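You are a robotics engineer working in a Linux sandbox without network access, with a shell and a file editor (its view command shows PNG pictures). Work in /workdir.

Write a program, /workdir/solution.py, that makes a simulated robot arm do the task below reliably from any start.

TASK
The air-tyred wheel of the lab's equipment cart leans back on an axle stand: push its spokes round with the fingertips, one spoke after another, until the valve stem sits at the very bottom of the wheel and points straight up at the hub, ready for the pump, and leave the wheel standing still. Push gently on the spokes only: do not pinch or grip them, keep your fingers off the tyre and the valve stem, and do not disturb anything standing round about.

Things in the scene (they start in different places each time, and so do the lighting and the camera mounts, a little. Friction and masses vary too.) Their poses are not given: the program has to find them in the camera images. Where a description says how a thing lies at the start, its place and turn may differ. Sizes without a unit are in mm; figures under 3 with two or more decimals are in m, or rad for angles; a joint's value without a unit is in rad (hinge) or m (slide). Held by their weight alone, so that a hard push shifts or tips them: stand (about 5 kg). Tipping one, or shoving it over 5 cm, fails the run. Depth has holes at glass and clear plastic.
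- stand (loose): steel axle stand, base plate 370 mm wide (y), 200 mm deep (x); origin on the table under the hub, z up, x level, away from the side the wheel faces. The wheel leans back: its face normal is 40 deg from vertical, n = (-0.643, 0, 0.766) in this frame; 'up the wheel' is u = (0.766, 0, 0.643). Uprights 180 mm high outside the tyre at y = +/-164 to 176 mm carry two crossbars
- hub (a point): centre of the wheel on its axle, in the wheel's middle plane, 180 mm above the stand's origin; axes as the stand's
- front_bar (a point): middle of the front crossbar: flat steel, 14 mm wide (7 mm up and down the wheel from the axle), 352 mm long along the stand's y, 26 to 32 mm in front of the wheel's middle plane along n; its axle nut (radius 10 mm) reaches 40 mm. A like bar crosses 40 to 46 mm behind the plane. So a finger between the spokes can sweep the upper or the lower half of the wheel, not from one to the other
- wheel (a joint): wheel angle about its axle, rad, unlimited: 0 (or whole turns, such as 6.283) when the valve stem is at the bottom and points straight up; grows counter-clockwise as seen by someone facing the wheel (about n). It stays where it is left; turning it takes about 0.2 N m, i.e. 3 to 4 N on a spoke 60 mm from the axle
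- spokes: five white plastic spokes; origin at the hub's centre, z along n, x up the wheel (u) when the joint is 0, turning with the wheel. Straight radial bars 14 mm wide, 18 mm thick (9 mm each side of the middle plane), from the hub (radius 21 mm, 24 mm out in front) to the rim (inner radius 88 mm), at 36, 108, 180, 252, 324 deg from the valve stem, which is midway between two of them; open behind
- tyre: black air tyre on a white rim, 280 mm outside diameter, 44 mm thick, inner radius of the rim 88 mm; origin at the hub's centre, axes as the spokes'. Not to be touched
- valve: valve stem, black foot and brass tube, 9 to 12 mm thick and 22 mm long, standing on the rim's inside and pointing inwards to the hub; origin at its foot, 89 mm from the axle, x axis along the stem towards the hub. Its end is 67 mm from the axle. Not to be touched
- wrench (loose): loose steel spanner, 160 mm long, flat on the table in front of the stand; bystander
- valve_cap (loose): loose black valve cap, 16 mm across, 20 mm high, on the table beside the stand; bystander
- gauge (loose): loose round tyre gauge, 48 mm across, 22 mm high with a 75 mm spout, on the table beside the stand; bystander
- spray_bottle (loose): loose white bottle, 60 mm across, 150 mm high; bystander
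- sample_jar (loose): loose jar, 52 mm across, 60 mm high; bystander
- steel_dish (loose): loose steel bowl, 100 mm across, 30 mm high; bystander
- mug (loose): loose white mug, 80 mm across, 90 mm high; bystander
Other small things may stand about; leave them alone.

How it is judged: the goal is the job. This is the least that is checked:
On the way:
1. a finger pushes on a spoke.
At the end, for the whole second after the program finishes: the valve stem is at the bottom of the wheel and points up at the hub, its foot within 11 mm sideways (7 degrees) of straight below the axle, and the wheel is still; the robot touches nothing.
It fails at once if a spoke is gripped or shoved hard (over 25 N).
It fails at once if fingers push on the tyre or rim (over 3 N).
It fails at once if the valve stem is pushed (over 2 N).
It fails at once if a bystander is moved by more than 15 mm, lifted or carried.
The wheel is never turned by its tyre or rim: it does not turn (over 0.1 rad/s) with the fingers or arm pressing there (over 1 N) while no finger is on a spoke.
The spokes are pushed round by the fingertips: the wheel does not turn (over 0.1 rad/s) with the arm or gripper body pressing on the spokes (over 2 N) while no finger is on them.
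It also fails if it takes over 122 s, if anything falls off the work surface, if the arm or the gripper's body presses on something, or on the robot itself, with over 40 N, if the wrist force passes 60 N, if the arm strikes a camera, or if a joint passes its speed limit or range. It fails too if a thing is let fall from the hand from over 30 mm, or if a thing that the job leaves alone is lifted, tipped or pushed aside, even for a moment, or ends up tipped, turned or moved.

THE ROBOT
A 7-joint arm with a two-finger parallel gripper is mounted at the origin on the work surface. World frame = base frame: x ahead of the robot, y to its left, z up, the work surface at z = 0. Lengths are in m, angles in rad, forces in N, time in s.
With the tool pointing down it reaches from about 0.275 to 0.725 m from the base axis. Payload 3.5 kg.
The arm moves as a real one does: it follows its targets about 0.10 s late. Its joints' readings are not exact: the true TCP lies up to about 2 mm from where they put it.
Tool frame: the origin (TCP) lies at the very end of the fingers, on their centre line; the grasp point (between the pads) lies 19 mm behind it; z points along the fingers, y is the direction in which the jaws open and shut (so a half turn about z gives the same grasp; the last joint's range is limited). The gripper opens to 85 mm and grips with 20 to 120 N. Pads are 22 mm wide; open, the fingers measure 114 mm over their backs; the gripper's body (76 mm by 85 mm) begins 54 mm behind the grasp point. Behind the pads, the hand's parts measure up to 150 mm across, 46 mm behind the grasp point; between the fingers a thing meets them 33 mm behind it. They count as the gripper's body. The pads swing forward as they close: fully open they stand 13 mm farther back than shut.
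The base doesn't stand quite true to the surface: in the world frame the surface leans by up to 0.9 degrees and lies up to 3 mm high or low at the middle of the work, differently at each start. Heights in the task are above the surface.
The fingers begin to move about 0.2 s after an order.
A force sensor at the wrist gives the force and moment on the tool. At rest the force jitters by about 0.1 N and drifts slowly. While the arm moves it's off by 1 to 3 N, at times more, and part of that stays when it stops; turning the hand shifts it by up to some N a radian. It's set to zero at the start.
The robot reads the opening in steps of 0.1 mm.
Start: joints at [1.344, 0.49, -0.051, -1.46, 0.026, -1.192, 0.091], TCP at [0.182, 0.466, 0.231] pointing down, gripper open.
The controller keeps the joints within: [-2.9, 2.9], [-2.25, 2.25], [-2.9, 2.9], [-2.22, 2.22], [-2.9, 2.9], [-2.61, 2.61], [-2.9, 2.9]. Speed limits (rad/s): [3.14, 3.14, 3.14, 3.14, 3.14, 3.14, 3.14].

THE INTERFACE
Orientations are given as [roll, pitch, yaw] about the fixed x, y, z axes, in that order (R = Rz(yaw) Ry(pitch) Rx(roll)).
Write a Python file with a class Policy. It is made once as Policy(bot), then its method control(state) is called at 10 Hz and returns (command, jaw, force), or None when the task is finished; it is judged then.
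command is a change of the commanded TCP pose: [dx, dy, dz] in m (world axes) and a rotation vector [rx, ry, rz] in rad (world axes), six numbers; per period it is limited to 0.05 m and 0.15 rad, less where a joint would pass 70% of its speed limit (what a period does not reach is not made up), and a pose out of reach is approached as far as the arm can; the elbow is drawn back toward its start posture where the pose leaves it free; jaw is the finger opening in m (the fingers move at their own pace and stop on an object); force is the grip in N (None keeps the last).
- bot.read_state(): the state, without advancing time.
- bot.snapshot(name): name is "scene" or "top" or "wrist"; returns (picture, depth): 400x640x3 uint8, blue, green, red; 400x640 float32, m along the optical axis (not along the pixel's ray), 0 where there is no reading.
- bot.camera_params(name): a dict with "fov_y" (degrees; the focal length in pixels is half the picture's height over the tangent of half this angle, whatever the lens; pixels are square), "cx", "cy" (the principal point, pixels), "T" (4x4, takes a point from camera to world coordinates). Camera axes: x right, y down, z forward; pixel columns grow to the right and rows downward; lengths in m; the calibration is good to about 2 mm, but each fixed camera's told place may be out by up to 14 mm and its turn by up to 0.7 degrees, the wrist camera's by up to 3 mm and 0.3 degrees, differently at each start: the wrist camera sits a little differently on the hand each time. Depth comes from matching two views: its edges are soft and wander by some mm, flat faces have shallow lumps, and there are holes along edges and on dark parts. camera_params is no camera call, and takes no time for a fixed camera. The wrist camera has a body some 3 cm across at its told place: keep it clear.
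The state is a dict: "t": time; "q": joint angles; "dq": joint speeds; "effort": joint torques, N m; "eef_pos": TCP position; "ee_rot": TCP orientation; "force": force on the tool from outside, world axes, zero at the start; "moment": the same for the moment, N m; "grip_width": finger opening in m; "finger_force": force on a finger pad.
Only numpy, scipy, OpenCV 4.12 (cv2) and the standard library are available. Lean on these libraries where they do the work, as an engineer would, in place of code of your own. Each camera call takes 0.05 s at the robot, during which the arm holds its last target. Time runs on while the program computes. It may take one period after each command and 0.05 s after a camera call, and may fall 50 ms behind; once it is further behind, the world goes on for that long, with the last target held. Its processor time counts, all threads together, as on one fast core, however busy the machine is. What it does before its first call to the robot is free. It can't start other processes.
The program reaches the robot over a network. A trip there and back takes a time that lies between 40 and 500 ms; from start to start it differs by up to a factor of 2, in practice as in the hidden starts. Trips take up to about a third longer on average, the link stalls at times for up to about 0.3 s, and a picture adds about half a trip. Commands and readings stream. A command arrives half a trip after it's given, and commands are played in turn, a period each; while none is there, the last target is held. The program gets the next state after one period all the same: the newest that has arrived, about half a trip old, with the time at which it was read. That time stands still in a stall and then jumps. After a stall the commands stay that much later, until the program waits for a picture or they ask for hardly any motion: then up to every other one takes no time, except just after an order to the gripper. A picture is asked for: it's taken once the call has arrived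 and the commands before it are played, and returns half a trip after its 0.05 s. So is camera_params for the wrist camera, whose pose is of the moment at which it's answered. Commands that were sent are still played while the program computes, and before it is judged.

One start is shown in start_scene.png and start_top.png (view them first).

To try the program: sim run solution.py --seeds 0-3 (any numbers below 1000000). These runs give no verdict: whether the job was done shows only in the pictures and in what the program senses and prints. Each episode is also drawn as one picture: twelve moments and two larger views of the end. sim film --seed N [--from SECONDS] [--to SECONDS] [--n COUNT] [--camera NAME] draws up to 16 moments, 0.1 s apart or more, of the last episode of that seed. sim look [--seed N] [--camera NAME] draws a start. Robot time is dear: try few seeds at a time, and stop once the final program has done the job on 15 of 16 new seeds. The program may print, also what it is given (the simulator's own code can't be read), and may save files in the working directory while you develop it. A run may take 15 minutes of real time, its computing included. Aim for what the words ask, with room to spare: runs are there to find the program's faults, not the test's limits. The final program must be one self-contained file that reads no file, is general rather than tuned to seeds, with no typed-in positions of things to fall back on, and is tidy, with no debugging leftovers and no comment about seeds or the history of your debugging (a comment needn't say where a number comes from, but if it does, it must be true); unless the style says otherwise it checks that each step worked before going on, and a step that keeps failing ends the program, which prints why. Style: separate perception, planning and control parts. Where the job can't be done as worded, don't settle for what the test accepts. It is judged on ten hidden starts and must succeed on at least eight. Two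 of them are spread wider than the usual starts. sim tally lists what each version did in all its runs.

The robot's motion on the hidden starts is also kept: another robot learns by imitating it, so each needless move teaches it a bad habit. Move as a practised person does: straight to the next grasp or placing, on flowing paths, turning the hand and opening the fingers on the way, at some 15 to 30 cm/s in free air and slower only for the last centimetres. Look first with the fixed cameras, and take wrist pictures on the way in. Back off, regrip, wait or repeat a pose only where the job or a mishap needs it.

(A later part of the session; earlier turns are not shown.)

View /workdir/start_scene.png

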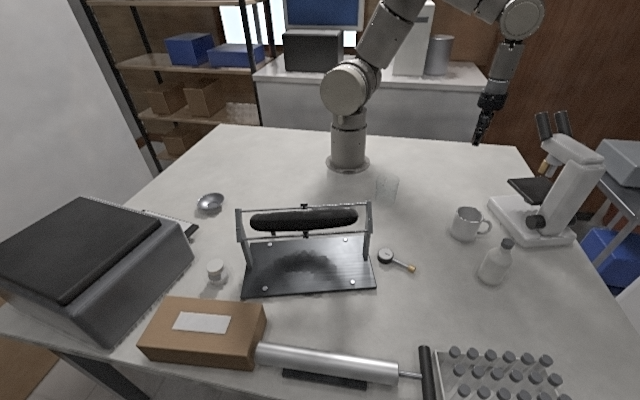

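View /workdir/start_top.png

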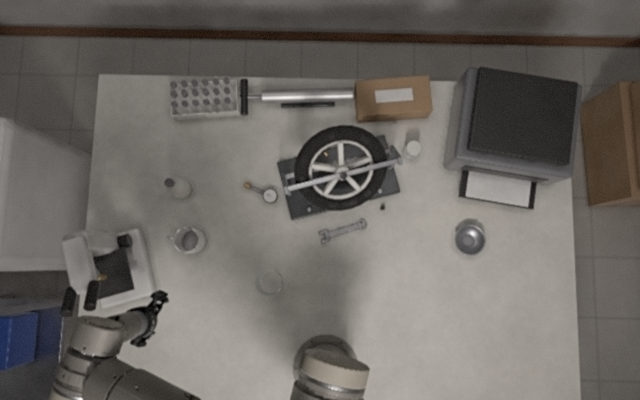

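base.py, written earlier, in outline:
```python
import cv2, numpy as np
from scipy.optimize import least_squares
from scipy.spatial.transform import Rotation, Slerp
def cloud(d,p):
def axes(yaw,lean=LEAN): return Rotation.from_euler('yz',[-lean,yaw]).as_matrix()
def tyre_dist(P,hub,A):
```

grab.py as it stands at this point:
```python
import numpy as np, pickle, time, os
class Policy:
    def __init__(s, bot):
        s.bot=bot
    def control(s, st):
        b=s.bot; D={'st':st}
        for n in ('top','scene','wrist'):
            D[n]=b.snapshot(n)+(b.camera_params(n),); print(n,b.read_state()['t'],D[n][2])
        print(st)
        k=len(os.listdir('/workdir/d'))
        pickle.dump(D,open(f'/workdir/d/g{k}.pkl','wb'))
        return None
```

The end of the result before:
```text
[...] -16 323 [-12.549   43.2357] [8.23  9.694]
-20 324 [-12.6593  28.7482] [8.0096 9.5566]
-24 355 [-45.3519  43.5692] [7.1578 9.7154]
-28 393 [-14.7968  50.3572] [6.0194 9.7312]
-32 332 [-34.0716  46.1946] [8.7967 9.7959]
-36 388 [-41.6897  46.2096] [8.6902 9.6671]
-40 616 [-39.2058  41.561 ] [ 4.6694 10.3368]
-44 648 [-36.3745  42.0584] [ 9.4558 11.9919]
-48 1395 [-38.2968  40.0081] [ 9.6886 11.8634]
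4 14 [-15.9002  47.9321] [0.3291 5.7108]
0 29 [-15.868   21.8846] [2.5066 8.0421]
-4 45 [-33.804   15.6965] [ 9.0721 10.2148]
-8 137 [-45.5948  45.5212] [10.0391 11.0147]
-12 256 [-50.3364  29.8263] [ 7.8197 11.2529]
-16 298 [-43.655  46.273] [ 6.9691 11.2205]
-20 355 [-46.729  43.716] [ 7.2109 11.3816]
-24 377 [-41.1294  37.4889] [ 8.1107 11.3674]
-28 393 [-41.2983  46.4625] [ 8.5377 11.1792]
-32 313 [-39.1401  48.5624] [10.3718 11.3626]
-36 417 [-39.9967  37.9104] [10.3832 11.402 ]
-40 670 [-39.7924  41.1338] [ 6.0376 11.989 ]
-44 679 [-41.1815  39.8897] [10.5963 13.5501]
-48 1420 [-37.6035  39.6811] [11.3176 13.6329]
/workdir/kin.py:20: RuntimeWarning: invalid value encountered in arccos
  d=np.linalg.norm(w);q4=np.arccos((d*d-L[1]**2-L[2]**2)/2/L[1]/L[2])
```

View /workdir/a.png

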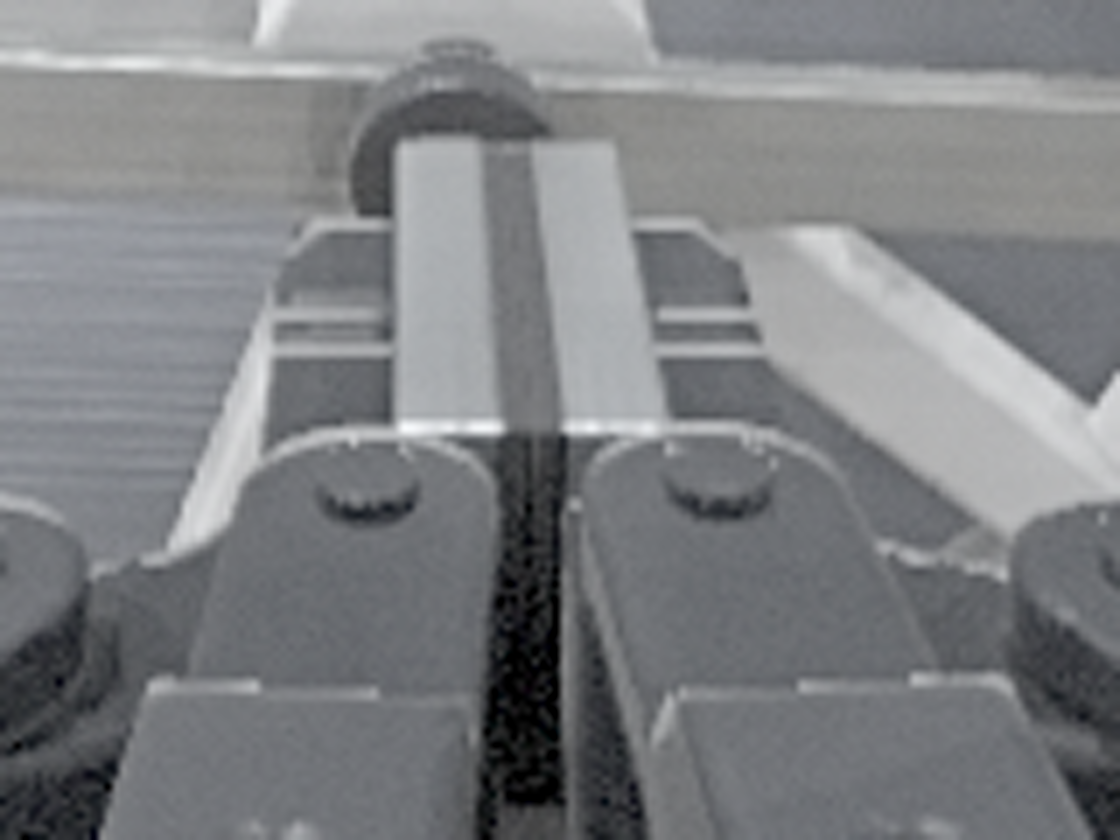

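```bash
cd /workdir; cat > kin.py <<'E'
import pickle
from base import *
np.set_printoptions(precision=4,suppress=True,linewidth=200)
S=[s for k in range(2) for s,_,_ in pickle.load(open(f'd/w{k}.pkl','rb'))['log']]
sg=[1,1,1,-1,1,-1,1]
def Rs(q):
    R=np.eye(3);o=[R]
    for i,(a,s) in enumerate(zip('zyzyzyz',sg)):
        R=R@Rotation.from_euler(a,s*q[i]).as_matrix();o.append(R)
    return o
M=np.vstack([np.hstack(Rs(s['q'])) for s in S]);b=np.concatenate([s['eef_pos'] for s in S])
x,*_=np.linalg.lstsq(M,b,rcond=1e-7);print(x.reshape(-1,3),abs(M@x-b).max())
def fk(q):
    r=Rs(q);return np.hstack(r)@x,r[-1]@np.diag([-1,-1,1])
if __name__=='__main__':
 for hx in(.42,.45,.49,.55,.64,.7):
  for tilt in (40,30,25,20):
    out=[]
    for u,n in((.03,.08),(.035,.03),(.035,0),(.06,0)):
        p=np.array([hx,0,.18])+axes(0)@[u,0,n];Rt=axes(0,np.radians(tilt))@np.diag([1,-1,-1])
        def res(q):
            P,R=fk([q[3],q[0],0,q[1],0,q[2],q[4]]);return np.r_[P-p,.1*Rotation.from_matrix(R@Rt.T).as_rotvec()]
        f=least_squares(res,[.4,-1.6,-.6,0,0]);out+=[f.x[1],f.x[2]]
    print(hx,tilt,np.round(out,2),round(f.cost,6))
E
python3 kin.py
```

```text
[[ 0.     -0.      0.1724]
 [ 0.      0.0597  0.1724]
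 [-0.      0.0597  0.2083]
 [ 0.     -0.0497  0.2083]
 [-0.     -0.0497  0.1656]
 [ 0.     -0.038   0.1656]
 [-0.     -0.038   0.1805]
 [-0.     -0.      0.1805]] 9.992007221626409e-16
0.42 40 [-2.5  -0.18 -2.5   0.02 -2.49  0.13 -2.42  0.05] 2.9e-05
0.42 30 [-2.32 -0.47 -2.31 -0.31 -2.3  -0.22 -2.23 -0.29] 1.8e-05
0.42 25 [-2.23 -0.6  -2.21 -0.46 -2.21 -0.38 -2.13 -0.44] 1.3e-05
0.42 20 [-2.14 -0.72 -2.12 -0.6  -2.11 -0.52 -2.03 -0.59] 8e-06
0.45 40 [-2.44 -0.16 -2.43  0.02 -2.41  0.12 -2.34  0.03] 2.6e-05
0.45 30 [-2.25 -0.45 -2.24 -0.32 -2.22 -0.24 -2.15 -0.31] 1.6e-05
0.45 25 [-2.16 -0.59 -2.14 -0.47 -2.13 -0.39 -2.05 -0.46] 1.1e-05
0.45 20 [-2.06 -0.72 -2.04 -0.61 -2.03 -0.54 -1.94 -0.61] 7e-06
0.49 40 [-2.35 -0.14 -2.33  0.   -2.31  0.08 -2.23  0.01] 2.2e-05
0.49 30 [-2.16 -0.45 -2.13 -0.33 -2.11 -0.27 -2.03 -0.34] 1.4e-05
0.49 25 [-2.06 -0.59 -2.03 -0.49 -2.01 -0.43 -1.93 -0.49] 1e-05
0.49 20 [-1.96 -0.72 -1.93 -0.63 -1.91 -0.58 -1.83 -0.64] 6e-06
0.55 40 [-2.2  -0.14 -2.16 -0.04 -2.14  0.02 -2.06 -0.05] 1.8e-05
0.55 30 [-2.   -0.46 -1.96 -0.38 -1.94 -0.33 -1.86 -0.39] 1.1e-05
0.55 25 [-1.9  -0.61 -1.86 -0.53 -1.83 -0.49 -1.75 -0.56] 8e-06
0.55 20 [-1.8  -0.76 -1.75 -0.69 -1.72 -0.64 -1.63 -0.71] 5e-06
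0.64 40 [-1.96 -0.2  -1.89 -0.14 -1.86 -0.1  -1.78 -0.17] 1.4e-05
0.64 30 [-1.74 -0.53 -1.68 -0.48 -1.64 -0.44 -1.55 -0.52] 8e-06
0.64 25 [-1.63 -0.69 -1.56 -0.64 -1.52 -0.61 -1.43 -0.69] 6e-06
0.64 20 [-1.51 -0.85 -1.43 -0.81 -1.39 -0.78 -1.29 -0.86] 4e-06
0.7 40 [-1.77 -0.27 -1.69 -0.22 -1.65 -0.19 -1.56 -0.26] 1.2e-05
0.7 30 [-1.54 -0.61 -1.46 -0.57 -1.42 -0.55 -1.32 -0.62] 7e-06
0.7 25 [-1.41 -0.77 -1.33 -0.74 -1.28 -0.72 -1.17 -0.8 ] 5e-06
0.7 20 [-1.28 -0.94 -1.18 -0.92 -1.13 -0.9  -1.01 -0.99] 3e-06
```

```bash
cd /workdir; cat > v.py <<'E'
import pickle
from base import *
np.set_printoptions(precision=4,suppress=True,linewidth=200)
rows=[]
for k in range(2):
    D=pickle.load(open(f'd/w{k}.pkl','rb'))
    for im,d,p,st,st2,cmd in D['w']:
        P=cloud(d,p)[d>0];x=D['x'];q=(P-x[:3])@axes(x[3]);r=np.hypot(q[:,0],q[:,1])
        m=(abs(q[:,2])<.035)&(r>.1)&(r<.15)&(abs(q[:,0])>.025)
        f=least_squares(lambda x:tyre_dist(P[m][::10],x[:3],axes(x[3],x[4])),[*x,LEAN],loss='cauchy',f_scale=.001)
        print(f.x,x,np.median(abs(f.fun)));x=f.x
        q=(P-x[:3])@axes(x[3],x[4]);r=np.hypot(q[:,0],q[:,1])
        I=np.zeros((300,1200));m=(r<.195)&(abs(q[:,2])<.0495)
        np.add.at(I,((150-q[m,2]*3000).astype(int),(r[m]*3000).astype(int)),1)
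        m=(abs(q[:,0])<.0495)&(abs(q[:,2])<.0495)&(abs(q[:,1])>.03)&(abs(q[:,1])<.16)
        np.add.at(I,((150-q[m,2]*3000).astype(int),(q[m,0]*3000+900).astype(int)),1)
        I=np.dstack([np.clip(np.log1p(I)*70,0,255)]*3).astype('u1');I[::30,:,2]=120;I[:,::30,2]=120;I[150,:,1]=150;I[:,900,1]=150;rows.append(I)
cv2.imwrite('a.png',np.vstack(rows))
E
python3 v.py
```

View /workdir/a.png

```text
[ 0.5238 -0.0031  0.1821 -0.2769  0.6979] [ 0.5324 -0.0013  0.1844 -0.3028] 0.00046463165859879363
[ 0.5223 -0.0008  0.1804 -0.2723  0.6939] [ 0.5324 -0.0013  0.1844 -0.3028] 0.00038929215695159003
[ 0.493   0.0208  0.1822 -0.1521  0.7042] [ 0.4913  0.0155  0.1822 -0.1353] 0.00046538669927720204
[ 0.4916  0.0234  0.1805 -0.1466  0.7014] [ 0.4913  0.0155  0.1822 -0.1353] 0.00040100072858715273
```

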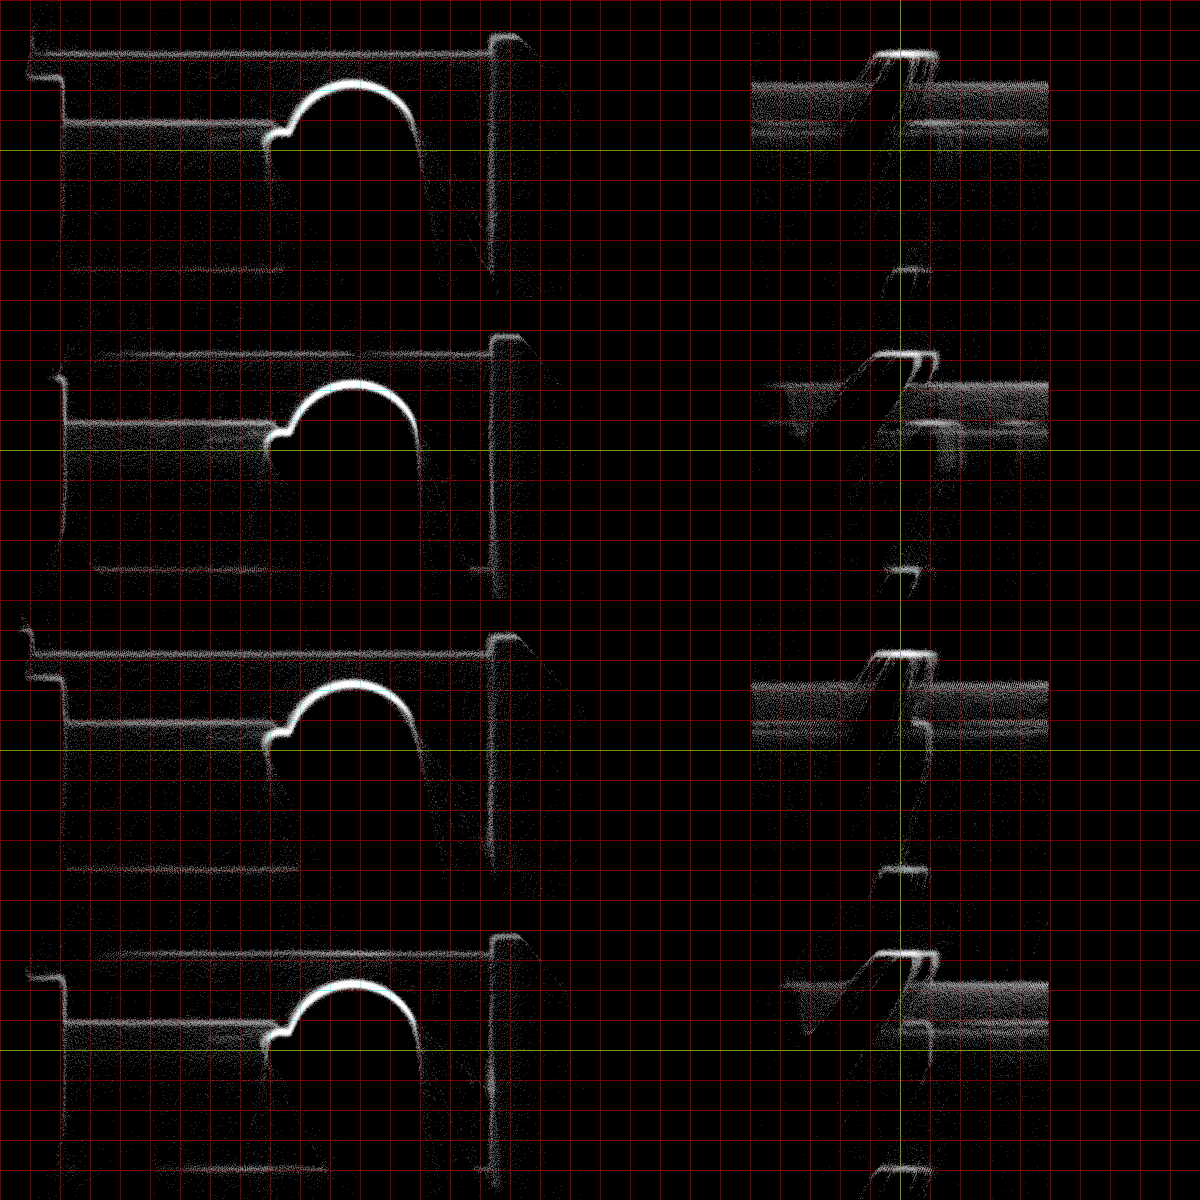

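```bash
cd /workdir; cat > solution.py <<'E'
"""Turn a leaning cart wheel by its spokes until the valve stem is at the bottom.

The top camera finds the wheel and the wrist camera measures it on the way in. The shut
fingertips then push one spoke after another across the upper half of the wheel, never
entering the gap that holds the valve, and the wheel's angle is measured after each stroke.

Wheel frame: origin at the hub, x up the wheel, y to the left of someone facing it, z out of
its face. Angles in the wheel's plane count from straight up, counter-clockwise.
"""
from dataclasses import dataclass, replace

import cv2
import numpy as np
from scipy.optimize import least_squares
from scipy.spatial.transform import Rotation, Slerp

# The wheel and its stand (m, rad).
LEAN = np.radians(40)
HUB_HEIGHT = 0.180
TYRE_RING, TYRE_TUBE = 0.118, 0.022
SPOKE_HALF_WIDTH, SPOKE_TOP = 0.007, 0.009
SPOKE_PITCH = 2 * np.pi / 5
BAR_TOP = 0.032


class Failure(Exception):
    """A step did not work; the message says why."""


def wrap(angle, period=2 * np.pi):
    return (angle + period / 2) % period - period / 2


def wheel_axes(yaw, lean=LEAN):
    return Rotation.from_euler("yz", [-lean, yaw]).as_matrix()


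@dataclass(frozen=True)
class Wheel:
    hub: np.ndarray
    yaw: float
    lean: float = LEAN
    valve: float = 0.0  # where the valve stem stands; pi is the bottom

    @property
    def axes(self):
        return wheel_axes(self.yaw, self.lean)

    @property
    def turn_left(self):
        """The shortest turn that brings the valve to the bottom."""
        return wrap(np.pi - self.valve)

    def to_local(self, points):
        return (points - self.hub) @ self.axes

    def to_world(self, points):
        return np.asarray(points) @ self.axes.T + self.hub


# ---------------------------------------------------------------- perception

class View:
    """A colour and depth picture with its camera."""

    def __init__(self, picture, depth, camera):
        self.picture, self.depth, self.pose = picture, depth, np.asarray(camera["T"])
        self.focal = depth.shape[0] / 2 / np.tan(np.radians(camera["fov_y"]) / 2)
        self.centre = np.array([camera["cx"], camera["cy"]])

    def cloud(self, step):
        """World points of every step-th pixel, and which of them have a reading."""
        rows, cols = np.mgrid[:self.depth.shape[0]:step, :self.depth.shape[1]:step]
        z = self.depth[::step, ::step, None]
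        points = np.dstack([(np.dstack([cols, rows]) - self.centre) / self.focal * z, z])
        return points @ self.pose[:3, :3].T + self.pose[:3, 3], z[..., 0] > 0

    def sample(self, points):
        """Per world point: its pixel's HSV colour, and how far behind it the surface seen lies."""
        local = (points - self.pose[:3, 3]) @ self.pose[:3, :3]
        pixels = (local[..., :2] / local[..., 2:] * self.focal + self.centre).astype(np.float32)
        colour = cv2.remap(self.picture, pixels, None, cv2.INTER_LINEAR)
        depth = cv2.remap(self.depth, pixels, None, cv2.INTER_NEAREST)
        return cv2.cvtColor(colour, cv2.COLOR_BGR2HSV), np.where(depth > 0, depth - local[..., 2], np.nan)


def tyre_distance(local):
    return np.hypot(np.hypot(local[:, 0], local[:, 1]) - TYRE_RING, local[:, 2]) - TYRE_TUBE


def tyre_coverage(local, tolerance):
    """The share of the tyre's circumference on which points lie."""
    on_tyre = local[np.abs(tyre_distance(local)) < tolerance]
    counts, _ = np.histogram(np.arctan2(on_tyre[:, 1], on_tyre[:, 0]), 24, (-np.pi, np.pi))
    return np.mean(counts >= 5)


def fit_tyre(points, wheel, scale, free):
    """Robust torus fit of the first `free` of: hub x, y, z, yaw, lean."""
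    start = np.array([*wheel.hub, wheel.yaw, wheel.lean])

    def model(values):
        values = np.r_[values, start[free:]]
        return replace(wheel, hub=values[:3], yaw=values[3], lean=values[4])

    fit = least_squares(lambda values: tyre_distance(model(values).to_local(points)), start[:free],
                        loss="cauchy", f_scale=scale, x_scale=[1, 1, 1, 8, 8][:free],
                        ftol=1e-4, max_nfev=25)
    return model(fit.x)


def locate_wheel(view):
    """Rough pose from above: try each thing as tall as the tyre's crown, at each heading."""
    cloud, valid = view.cloud(1)
    raised = valid & (cloud[..., 2] > 0.08) & (cloud[..., 2] < 0.32)
    count, labels, stats, _ = cv2.connectedComponentsWithStats(
        (raised & (cloud[..., 2] > 0.245)).astype(np.uint8))
    points = cloud[raised][::4]
    guesses = []
    for label in range(1, count):
        if stats[label, cv2.CC_STAT_AREA] < 40:
            continue
        crown = cloud[labels == label].mean(axis=0)
        near = points[np.linalg.norm(points[:, :2] - crown[:2], axis=1) < 0.26]
        for yaw in np.radians(np.arange(-80, 81, 10)):
            hub = np.array([crown[0] - 0.07 * np.cos(yaw), crown[1] - 0.07 * np.sin(yaw), HUB_HEIGHT])
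            guess = Wheel(hub, yaw)
            guesses.append((np.sum(np.abs(tyre_distance(guess.to_local(near))) < 0.008), guess, near))
    if guesses:
        _, guess, near = max(guesses, key=lambda entry: entry[0])
        wheel = fit_tyre(near, guess, 0.004, free=4)
        if tyre_coverage(wheel.to_local(near), 0.006) > 0.7:
            return wheel
    raise Failure("the top camera shows no wheel")


def tyre_points(points, wheel, reach):
    """Some 1200 of the points within reach of the tyre's expected surface."""
    near = points[np.abs(tyre_distance(wheel.to_local(points))) < reach]
    if len(near) < 500:
        raise Failure("the wrist camera shows no tyre where it should be")
    return near[::max(1, len(near) // 1200)]


def spoke_phase(points, wheel):
    """The angle of the spokes, up to whole pitches, from the points on their front faces."""
    local = wheel.to_local(points)
    radius = np.hypot(local[:, 0], local[:, 1])
    face = (radius > 0.035) & (radius < 0.080) & (np.abs(local[:, 2] - SPOKE_TOP) < 0.002)
    if face.sum() < 80:
        raise Failure("the wrist camera shows no spokes")
    radius, angle = radius[face], np.arctan2(local[face, 1], local[face, 0])
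    phase = np.angle(np.exp(5j * angle).sum()) / 5
    for _ in range(3):
        offset = wrap(angle - phase, SPOKE_PITCH)
        on_spoke = np.abs(radius * offset) < SPOKE_HALF_WIDTH + 0.004
        if on_spoke.mean() < 0.6:
            raise Failure("the spokes do not match the wheel's model")
        phase += np.average(offset[on_spoke], weights=radius[on_spoke] ** 2)
    return phase


def valve_scores(view, wheel, gaps):
    """For each gap's middle, the share of a valve stem's tube that shows as brass at that depth."""
    along, across = (grid.ravel() for grid in np.mgrid[0.069:0.078:10j, -0.003:0.003:7j])
    cos, sin = np.cos(gaps)[:, None], np.sin(gaps)[:, None]
    tube = np.dstack([along * cos - across * sin, along * sin + across * cos,
                      np.full((len(gaps), along.size), 0.003)])
    hsv, behind = view.sample(wheel.to_world(tube))
    brass = (hsv[..., 0] >= 8) & (hsv[..., 0] <= 35) & (hsv[..., 1] > 60) & (hsv[..., 2] > 25)
    return np.mean(brass & ~(np.abs(behind) > 0.03), axis=1)


def survey_wheel(view, rough):
    """Exact pose and valve angle from in front of the wheel; None if the valve is hidden."""
    cloud, valid = view.cloud(2)
    points, wheel = cloud[valid], rough
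    for reach, scale, free in ((0.035, 0.006, 3), (0.012, 0.002, 5), (0.004, 0.001, 5)):
        wheel = fit_tyre(tyre_points(points, wheel, reach), wheel, scale, free)
    if abs(wheel.lean - LEAN) > np.radians(4) or tyre_coverage(wheel.to_local(points), 0.002) < 0.45:
        raise Failure("the tyre does not match the wheel's model")
    gaps = spoke_phase(points, wheel) + SPOKE_PITCH * (np.arange(5) + 0.5)
    scores = valve_scores(view, wheel, gaps)
    second, best = np.argsort(scores)[-2:]
    if scores[best] < 0.2 or scores[second] > scores[best] / 2:
        return None
    return replace(wheel, valve=wrap(gaps[best]))


def track_valve(view, wheel, expected):
    """The valve's angle from the spokes alone: the one nearest to the expected angle."""
    cloud, valid = view.cloud(2)
    points = cloud[valid]
    seen = fit_tyre(tyre_points(points, wheel, 0.007), wheel, 0.001, free=3)
    gap = spoke_phase(points, seen) + SPOKE_PITCH / 2
    return wrap(expected + wrap(gap - expected, SPOKE_PITCH))


# ------------------------------------------------------------------ planning
# A path is a list of (point in the wheel frame, speed on the way to it).

# The hand stands steeper than the axle, which keeps elbow and wrist away from their limits.
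HAND_TILT = np.radians(20)
HAND_AXIS = np.array([np.tan(LEAN - HAND_TILT), 0, 1])  # up the fingers, per unit of height
TIP_HEIGHT, HOVER_HEIGHT = -0.005, 0.024
# The shut fingers' outline where they stand between the spokes: its middle from the TCP, half sizes.
OUTLINE_MIDDLE, OUTLINE_HALF = np.array([0.003, 0.0]), np.array([0.0135, 0.0075])
PUSH_RADIUS = 0.054
ENTRY_GAP, RELEASE_GAP = 0.008, 0.005
# Spoke angles, counted in the sense of the push, between which the fingers clear the crossbar.
FIRST_SPOKE, LAST_SPOKE = np.radians(-38), np.radians(75)
HANDOVER = SPOKE_PITCH
# Where the TCP stands for a view of the whole wheel; the later places uncover what the first hides.
VIEWPOINTS = ((0.035, 0.0, 0.10), (-0.02, 0.06, 0.12), (-0.02, -0.06, 0.12))
FREE_SPEED, NEAR_SPEED, GAP_SPEED, PUSH_SPEED, TOUCH_SPEED = 0.28, 0.16, 0.08, 0.075, 0.03


@dataclass(frozen=True)
class Stroke:
    """One spoke pushed from start to end; both angles count in the sense of the push."""
    sense: float  # +1 counter-clockwise, -1 clockwise
    start: float
    end: float

    def tip(self, spoke, gap=0.0, height=TIP_HEIGHT):
        """The TCP that has the fingers `gap` behind a spoke, drawn back to the given height."""
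        along = np.array([np.cos(spoke), self.sense * np.sin(spoke)])
        ahead = np.array([-np.sin(spoke), self.sense * np.cos(spoke)])
        standoff = SPOKE_HALF_WIDTH + OUTLINE_HALF @ np.abs(ahead) + gap
        place = PUSH_RADIUS * along - standoff * ahead - OUTLINE_MIDDLE
        return np.array([*place, TIP_HEIGHT]) + HAND_AXIS * (height - TIP_HEIGHT)


def hand_rotation(wheel):
    """Fingers toward the wheel, jaws level, the wrist camera on the upper side."""
    return Rotation.from_matrix(wheel_axes(wheel.yaw, HAND_TILT) @ np.diag([1, -1, -1]))


def plan_stroke(wheel):
    """Take the spoke with the longest way to go that has no valve behind it."""
    sense, turn = np.copysign(1, wheel.turn_left), abs(wheel.turn_left)
    # The spoke half a pitch ahead of the valve is left out: the fingers would share its gap.
    spokes = wrap(sense * wheel.valve + SPOKE_PITCH * (np.arange(1, 5) + 0.5))
    start = spokes[spokes >= FIRST_SPOKE].min()
    return Stroke(sense, start, start + turn if start + turn <= LAST_SPOKE else HANDOVER)


def entry_path(stroke):
    """Over the spokes, down into the gap and up to the spoke."""
    return [(stroke.tip(stroke.start, ENTRY_GAP, HOVER_HEIGHT), NEAR_SPEED),
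            (stroke.tip(stroke.start, ENTRY_GAP), GAP_SPEED),
            (stroke.tip(stroke.start), TOUCH_SPEED)]


def push_path(stroke, lead):
    """Round the hub, slowly at both ends so that the wheel is neither knocked nor coasts on."""
    end = stroke.end + lead
    angles = np.linspace(stroke.start, end, 2 + int(abs(end - stroke.start) / np.radians(3)))
    from_ends = np.minimum(angles - stroke.start, end - angles)
    speeds = np.interp(from_ends, np.radians([4, 14]), [TOUCH_SPEED, PUSH_SPEED])
    return [(stroke.tip(angle), speed) for angle, speed in zip(angles[1:], speeds[1:])]


def exit_path(stroke, tip):
    """Off the spoke and out of the gap, from the fingers' present place."""
    free = tip + stroke.tip(stroke.end, RELEASE_GAP) - stroke.tip(stroke.end)
    return [(free, GAP_SPEED), (free + HAND_AXIS * (HOVER_HEIGHT - tip[2]), GAP_SPEED)]


def leaving_path(stroke):
    """Out along the axle, far enough to one side for the camera to see the bottom of the wheel."""
    return [(np.array([0.045, stroke.sense * 0.05, 0.055]), NEAR_SPEED),
            (np.array([0.030, stroke.sense * 0.06, 0.105]), NEAR_SPEED)]


def transfer_path(start, goal):
    """A shallow arch that stays in front of the stand and above the things on the table."""
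    middle = (start + goal) / 2 + np.array([np.sin(LEAN), 0, np.cos(LEAN)]) * 0.2 * np.linalg.norm(goal - start)
    return [((1 - s) ** 2 * start + 2 * s * (1 - s) * middle + s ** 2 * goal, FREE_SPEED)
            for s in np.linspace(0, 1, 13)[1:]]


# ------------------------------------------------------------------- control

PERIOD = 0.1
JAW_FORCE = 20.0
FORCE_LIMIT = 16.0
AIM, ACCEPT = np.radians(2.0), np.radians(3.5)
MAX_STROKES, MAX_NUDGES, MAX_ATTEMPTS = 4, 2, 3


class Blocked(Failure):
    """The hand met more force than turning the wheel takes."""


def sample_path(points, speeds, blend):
    """One point per period along a polyline, corners and speed changes blended over `blend` s."""
    times = np.r_[0, np.cumsum(np.linalg.norm(np.diff(points, axis=0), axis=1) / speeds)]
    periods = max(1, int(np.ceil((times[-1] + blend) / PERIOD)))
    ticks = np.arange(1, periods + 1) * (times[-1] + blend) / periods
    window = ticks[:, None] - np.linspace(0, blend, 21)
    weights = np.hanning(23)[1:-1]
    return np.column_stack([np.average(np.interp(window, times, axis), axis=1, weights=weights)
                            for axis in points.T])


class Arm:
    """Streams paths to the robot as pose changes and takes its pictures."""

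    def __init__(self, bot, state):
        self.bot, self.state = bot, state
        self.wrist_camera = self.mount = None
        self.adopt_pose(state)

    @staticmethod
    def pose(state):
        pose = np.eye(4)
        pose[:3, :3] = Rotation.from_euler("xyz", state["ee_rot"]).as_matrix()
        pose[:3, 3] = state["eef_pos"]
        return pose

    def adopt_pose(self, state):
        """Take the pose that was reached as the commanded one."""
        self.position = np.array(state["eef_pos"])
        self.rotation = Rotation.from_euler("xyz", state["ee_rot"])

    def follow(self, wheel, path, blend=0.3, guarded=True):
        """Yield the commands for a path, turning the hand to face the wheel on the way."""
        corners = np.vstack([self.position, wheel.to_world([point for point, _ in path])])
        points = sample_path(corners, np.array([speed for _, speed in path]), blend)
        travel = np.cumsum(np.linalg.norm(np.diff(np.vstack([self.position, points]), axis=0), axis=1))
        turn = Slerp([0, 1], Rotation.concatenate([self.rotation, hand_rotation(wheel)]))
        rest_force = np.array(self.state["force"])
        for point, rotation in zip(points, turn(travel / max(travel[-1], 1e-9))):
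            force = np.linalg.norm(self.state["force"] - rest_force)
            if guarded and force > FORCE_LIMIT:
                raise Blocked(f"the hand met {force:.0f} N")
            command = np.r_[point - self.position, (rotation * self.rotation.inv()).as_rotvec()]
            self.position, self.rotation = point, rotation
            yield command

    def top_view(self):
        return View(*self.bot.snapshot("top"), self.bot.camera_params("top"))

    def free_view(self):
        """A wrist picture in free air; also notes how the camera sits on the hand."""
        picture, depth = self.bot.snapshot("wrist")
        self.wrist_camera = self.bot.camera_params("wrist")
        self.state = self.bot.read_state()
        self.mount = np.linalg.inv(self.pose(self.state)) @ self.wrist_camera["T"]
        self.adopt_pose(self.state)
        return View(picture, depth, self.wrist_camera)

    def quick_view(self):
        """A wrist picture placed by the arm's pose, which saves a trip to the robot."""
        picture, depth = self.bot.snapshot("wrist")
        pose = self.pose(self.bot.read_state()) @ self.mount
        return View(picture, depth, {**self.wrist_camera, "T": pose})


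class Policy:
    def __init__(self, bot):
        self.bot = bot
        self.arm = self.steps = None
        self.lead = 0.0  # how much farther the fingers must go than the spoke is to

    def control(self, state):
        if self.arm is None:
            self.arm = Arm(self.bot, state)
            self.steps = self.run()
        self.arm.state = state
        try:
            return next(self.steps), 0.0, JAW_FORCE
        except StopIteration:
            return None
        except Failure as failure:
            print(f"Stopped: {failure}")
            return None

    def run(self):
        wheel = self.find_wheel()
        start = wheel.to_local(self.arm.position)
        yield from self.arm.follow(wheel, transfer_path(start, np.array(VIEWPOINTS[0])), blend=0.8)
        wheel = yield from self.survey(wheel)
        attempts = 0
        while abs(wheel.turn_left) > ACCEPT:
            if attempts == MAX_ATTEMPTS:
                raise Failure(f"the valve is still {np.degrees(wheel.turn_left):.0f} degrees from the bottom")
            attempts += 1
            yield from self.turn_wheel(wheel)
            wheel = yield from self.survey(wheel)
        print(f"Done: the valve is {abs(np.degrees(wheel.turn_left)):.1f} degrees from the bottom")

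    def find_wheel(self):
        try:
            return locate_wheel(self.arm.top_view())
        except Failure:
            return locate_wheel(self.arm.top_view())

    def survey(self, rough):
        """Measure the wheel from here; change the viewpoint only if that fails."""
        for viewpoint in (*VIEWPOINTS[1:], None):
            try:
                return survey_wheel(self.arm.free_view(), rough)
            except Failure as failure:
                if viewpoint is None:
                    raise
                print(f"Looking again: {failure}")
            yield from self.arm.follow(rough, [(viewpoint, NEAR_SPEED)], blend=0.5)

    def turn_wheel(self, wheel):
        """Push spoke after spoke until the valve is down or a stroke fails, then draw back."""
        arm, way_out = self.arm, []
        for _ in range(MAX_STROKES):
            stroke = plan_stroke(wheel)
            try:
                yield from arm.follow(wheel, way_out + entry_path(stroke) + push_path(stroke, self.lead))
                wheel = yield from self.finish_stroke(wheel, stroke)
            except Failure as failure:
                print(f"Stroke failed: {failure}")
                tip = wheel.to_local(arm.position)
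                way_out = [(tip + HAND_AXIS * max(HOVER_HEIGHT - tip[2], 0.005), GAP_SPEED)]
                break
            way_out = exit_path(stroke, wheel.to_local(arm.position))
            if abs(wheel.turn_left) <= ACCEPT:
                break
        yield from arm.follow(wheel, way_out + leaving_path(stroke), guarded=False)

    def finish_stroke(self, wheel, stroke):
        """Check how far the spoke came, and push on if it stands just short of the goal."""
        for nudges in range(MAX_NUDGES + 1):
            expected = wheel.valve + stroke.sense * (stroke.end - stroke.start)
            wheel = replace(wheel, valve=track_valve(self.arm.quick_view(), wheel, expected))
            short = stroke.sense * wrap(expected - wheel.valve)
            if abs(self.lead + short) > np.radians(12):
                raise Failure(f"the spoke stands {np.degrees(short):.0f} degrees short of the fingers' aim")
            self.lead += short
            spoke, left = stroke.end - short, stroke.sense * wheel.turn_left
            if left <= AIM or spoke + left > LAST_SPOKE or nudges == MAX_NUDGES:
                return wheel
            stroke = Stroke(stroke.sense, spoke, spoke + left)
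            yield from self.arm.follow(wheel, [(stroke.tip(stroke.end + self.lead), TOUCH_SPEED)])
E
python3 - <<'E'
s=open('solution.py').read()
s=s.replace('''from in front of the wheel; None if the valve is hidden."""''','''from a view of the wheel's face."""''').replace('''/ 2:
        return None
    return replace''','''/ 2:
        raise Failure("the valve stem is not in sight")
    return replace''').replace("BAR_TOP = 0.032\n","")
open('solution.py','w').write(s)
E
cat > t.py <<'E'
import pickle,time
from solution import *
import solution as S
np.set_printoptions(precision=4,suppress=True,linewidth=200)
for k in range(8):
    D=pickle.load(open(f'd/g{k}.pkl','rb'));t=time.time();v=View(*D['top']);w=locate_wheel(v);t=time.time()-t
    c,ok=v.cloud(1);print(w,t,tyre_coverage(w.to_local(c[ok][::4]),.006))
vs=S.valve_scores
def f(*a): r=vs(*a);print(r);return r
S.valve_scores=f
rng=np.random.default_rng(0)
for k in range(2):
    D=pickle.load(open(f'd/w{k}.pkl','rb'));r=locate_wheel(View(*D['top']))
    for im,d,p,st,st2,cmd in D['w']:
        t=time.time();w=survey_wheel(View(im,d,p),r);print(w.hub,np.degrees([w.yaw,w.lean,w.valve]),time.time()-t)
        t=time.time();print(np.degrees(track_valve(View(im,d,p),w,w.valve)),time.time()-t)
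# clearance of the real hand cloud along strokes
im,d,p,st,st2,cmd=D['w'][0];c,ok=View(im,d,p).cloud(1);T=Arm.pose(st2);h=(c[ok]-T[:3,3])@T[:3,:3]
from scipy.spatial import cKDTree
h=h[(h[:,2]<.002)&(h[:,0]<.03)&(abs(h[:,1])<.08)];h=h[cKDTree(h).query_ball_point(h,.0015,return_length=True)>12]
h=np.vstack([h,h*[-1,1,1],[[a,b,0] for a in(-.011,.011) for b in(-.0075,.0075)]])
w=Wheel(np.zeros(3),0.);H=hand_rotation(w).apply(h)@w.axes
for a,g,z in[(-38,8,24),(-38,8,10),(-38,8,-5),(-36,0,-5),(0,8,-5),(0,0,-5),(36,0,-5),(72,0,-5),(80,0,-5),(72,5,24)]:
    t=Stroke(1,0,0).tip(np.radians(a),g/1e3,z/1e3);q=H+t;r=np.hypot(q[:,0],q[:,1])
    bar=np.hypot(np.maximum(abs(q[:,0])-.007,0),np.maximum(abs(q[:,2]-.029)-.003,0))
    print(a,g,z,t,'tyre,rim,bar,hub',np.array([tyre_distance(q).min(),(np.hypot(r-.094,q[:,2])-.0065).min(),bar.min(),np.hypot(np.maximum(r-.021,0),np.maximum(q[:,2]-.024,0)).min()])*1e3)
E
python3 t.py
```

```text
Wheel(hub=array([ 0.5332, -0.0015,  0.185 ]), yaw=np.float64(-0.3039403574465384), lean=np.float64(0.6981317007977318), valve=0.0) 0.07931900024414062 1.0
Wheel(hub=array([0.6393, 0.0361, 0.1817]), yaw=np.float64(-0.2424084828306324), lean=np.float64(0.6981317007977318), valve=0.0) 0.061487436294555664 1.0
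Wheel(hub=array([0.6242, 0.1979, 0.1727]), yaw=np.float64(0.27752840753120006), lean=np.float64(0.6981317007977318), valve=0.0) 0.04048275947570801 1.0
Wheel(hub=array([0.6034, 0.0298, 0.1848]), yaw=np.float64(0.04957070284780408), lean=np.float64(0.6981317007977318), valve=0.0) 0.03731727600097656 1.0
Wheel(hub=array([ 0.6211, -0.0661,  0.1736]), yaw=np.float64(-0.27794983030447823), lean=np.float64(0.6981317007977318), valve=0.0) 0.04404592514038086 1.0
Wheel(hub=array([0.627 , 0.0536, 0.1766]), yaw=np.float64(-0.12402720133275706), lean=np.float64(0.6981317007977318), valve=0.0) 0.04510354995727539 1.0
Wheel(hub=array([0.585 , 0.0506, 0.1826]), yaw=np.float64(-0.08264883561864537), lean=np.float64(0.6981317007977318), valve=0.0) 0.04723000526428223 1.0
Wheel(hub=array([0.4919, 0.0159, 0.1824]), yaw=np.float64(-0.13413509384626968), lean=np.float64(0.6981317007977318), valve=0.0) 0.04208254814147949 1.0
[0.8571 0.     0.     0.     0.    ]
[ 0.5235 -0.0032  0.1821] [-15.8248  39.9146  26.6048] 0.0399782657623291
26.62745277452547 0.01574420928955078
[0.7 0.  0.  0.  0. ]
[ 0.5223 -0.0008  0.1803] [-15.6405  39.7758  27.7868] 0.042414188385009766
27.802818238208328 0.014761209487915039
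[0.     0.     0.     0.     0.8571]
[0.4927 0.021  0.1823] [ -8.7571  40.2596 -19.6919] 0.03756237030029297
-19.73619420499004 0.015741825103759766
[0.     0.     0.     0.     0.9286]
[0.4914 0.0236 0.1804] [ -8.4651  40.1946 -19.3045] 0.03677034378051758
-19.35178288956923 0.01599740982055664
-38 8 24 [ 0.0321 -0.0563  0.024 ] tyre,rim,bar,hub [24.0717 20.1822 14.7805 32.6325]
-38 8 10 [ 0.027  -0.0563  0.01  ] tyre,rim,bar,hub [22.5298 14.5368 13.153  28.5502]
-38 8 -5 [ 0.0216 -0.0563 -0.005 ] tyre,rim,bar,hub [20.2433 13.884  12.7562 25.9506]
-36 0 -5 [ 0.0283 -0.0487 -0.005 ] tyre,rim,bar,hub [21.497  16.7882 18.9599 23.0057]
0 8 -5 [ 0.051  -0.0225 -0.005 ] tyre,rim,bar,hub [22.2476 16.074  40.3382 22.3418]
0 0 -5 [ 0.051  -0.0145 -0.005 ] tyre,rim,bar,hub [24.5273 18.3575 40.3382 20.2615]
36 0 -5 [ 0.053   0.0147 -0.005 ] tyre,rim,bar,hub [22.6094 16.0763 42.3046 22.3064]
72 0 -5 [ 0.0348  0.0445 -0.005 ] tyre,rim,bar,hub [20.1043 14.1378 25.0023 23.3421]
80 0 -5 [ 0.0276  0.0494 -0.005 ] tyre,rim,bar,hub [20.3007 14.1687 18.3197 24.3617]
72 5 24 [0.0501 0.043  0.024 ] tyre,rim,bar,hub [22.1936 18.8629 32.7332 32.4774]
```

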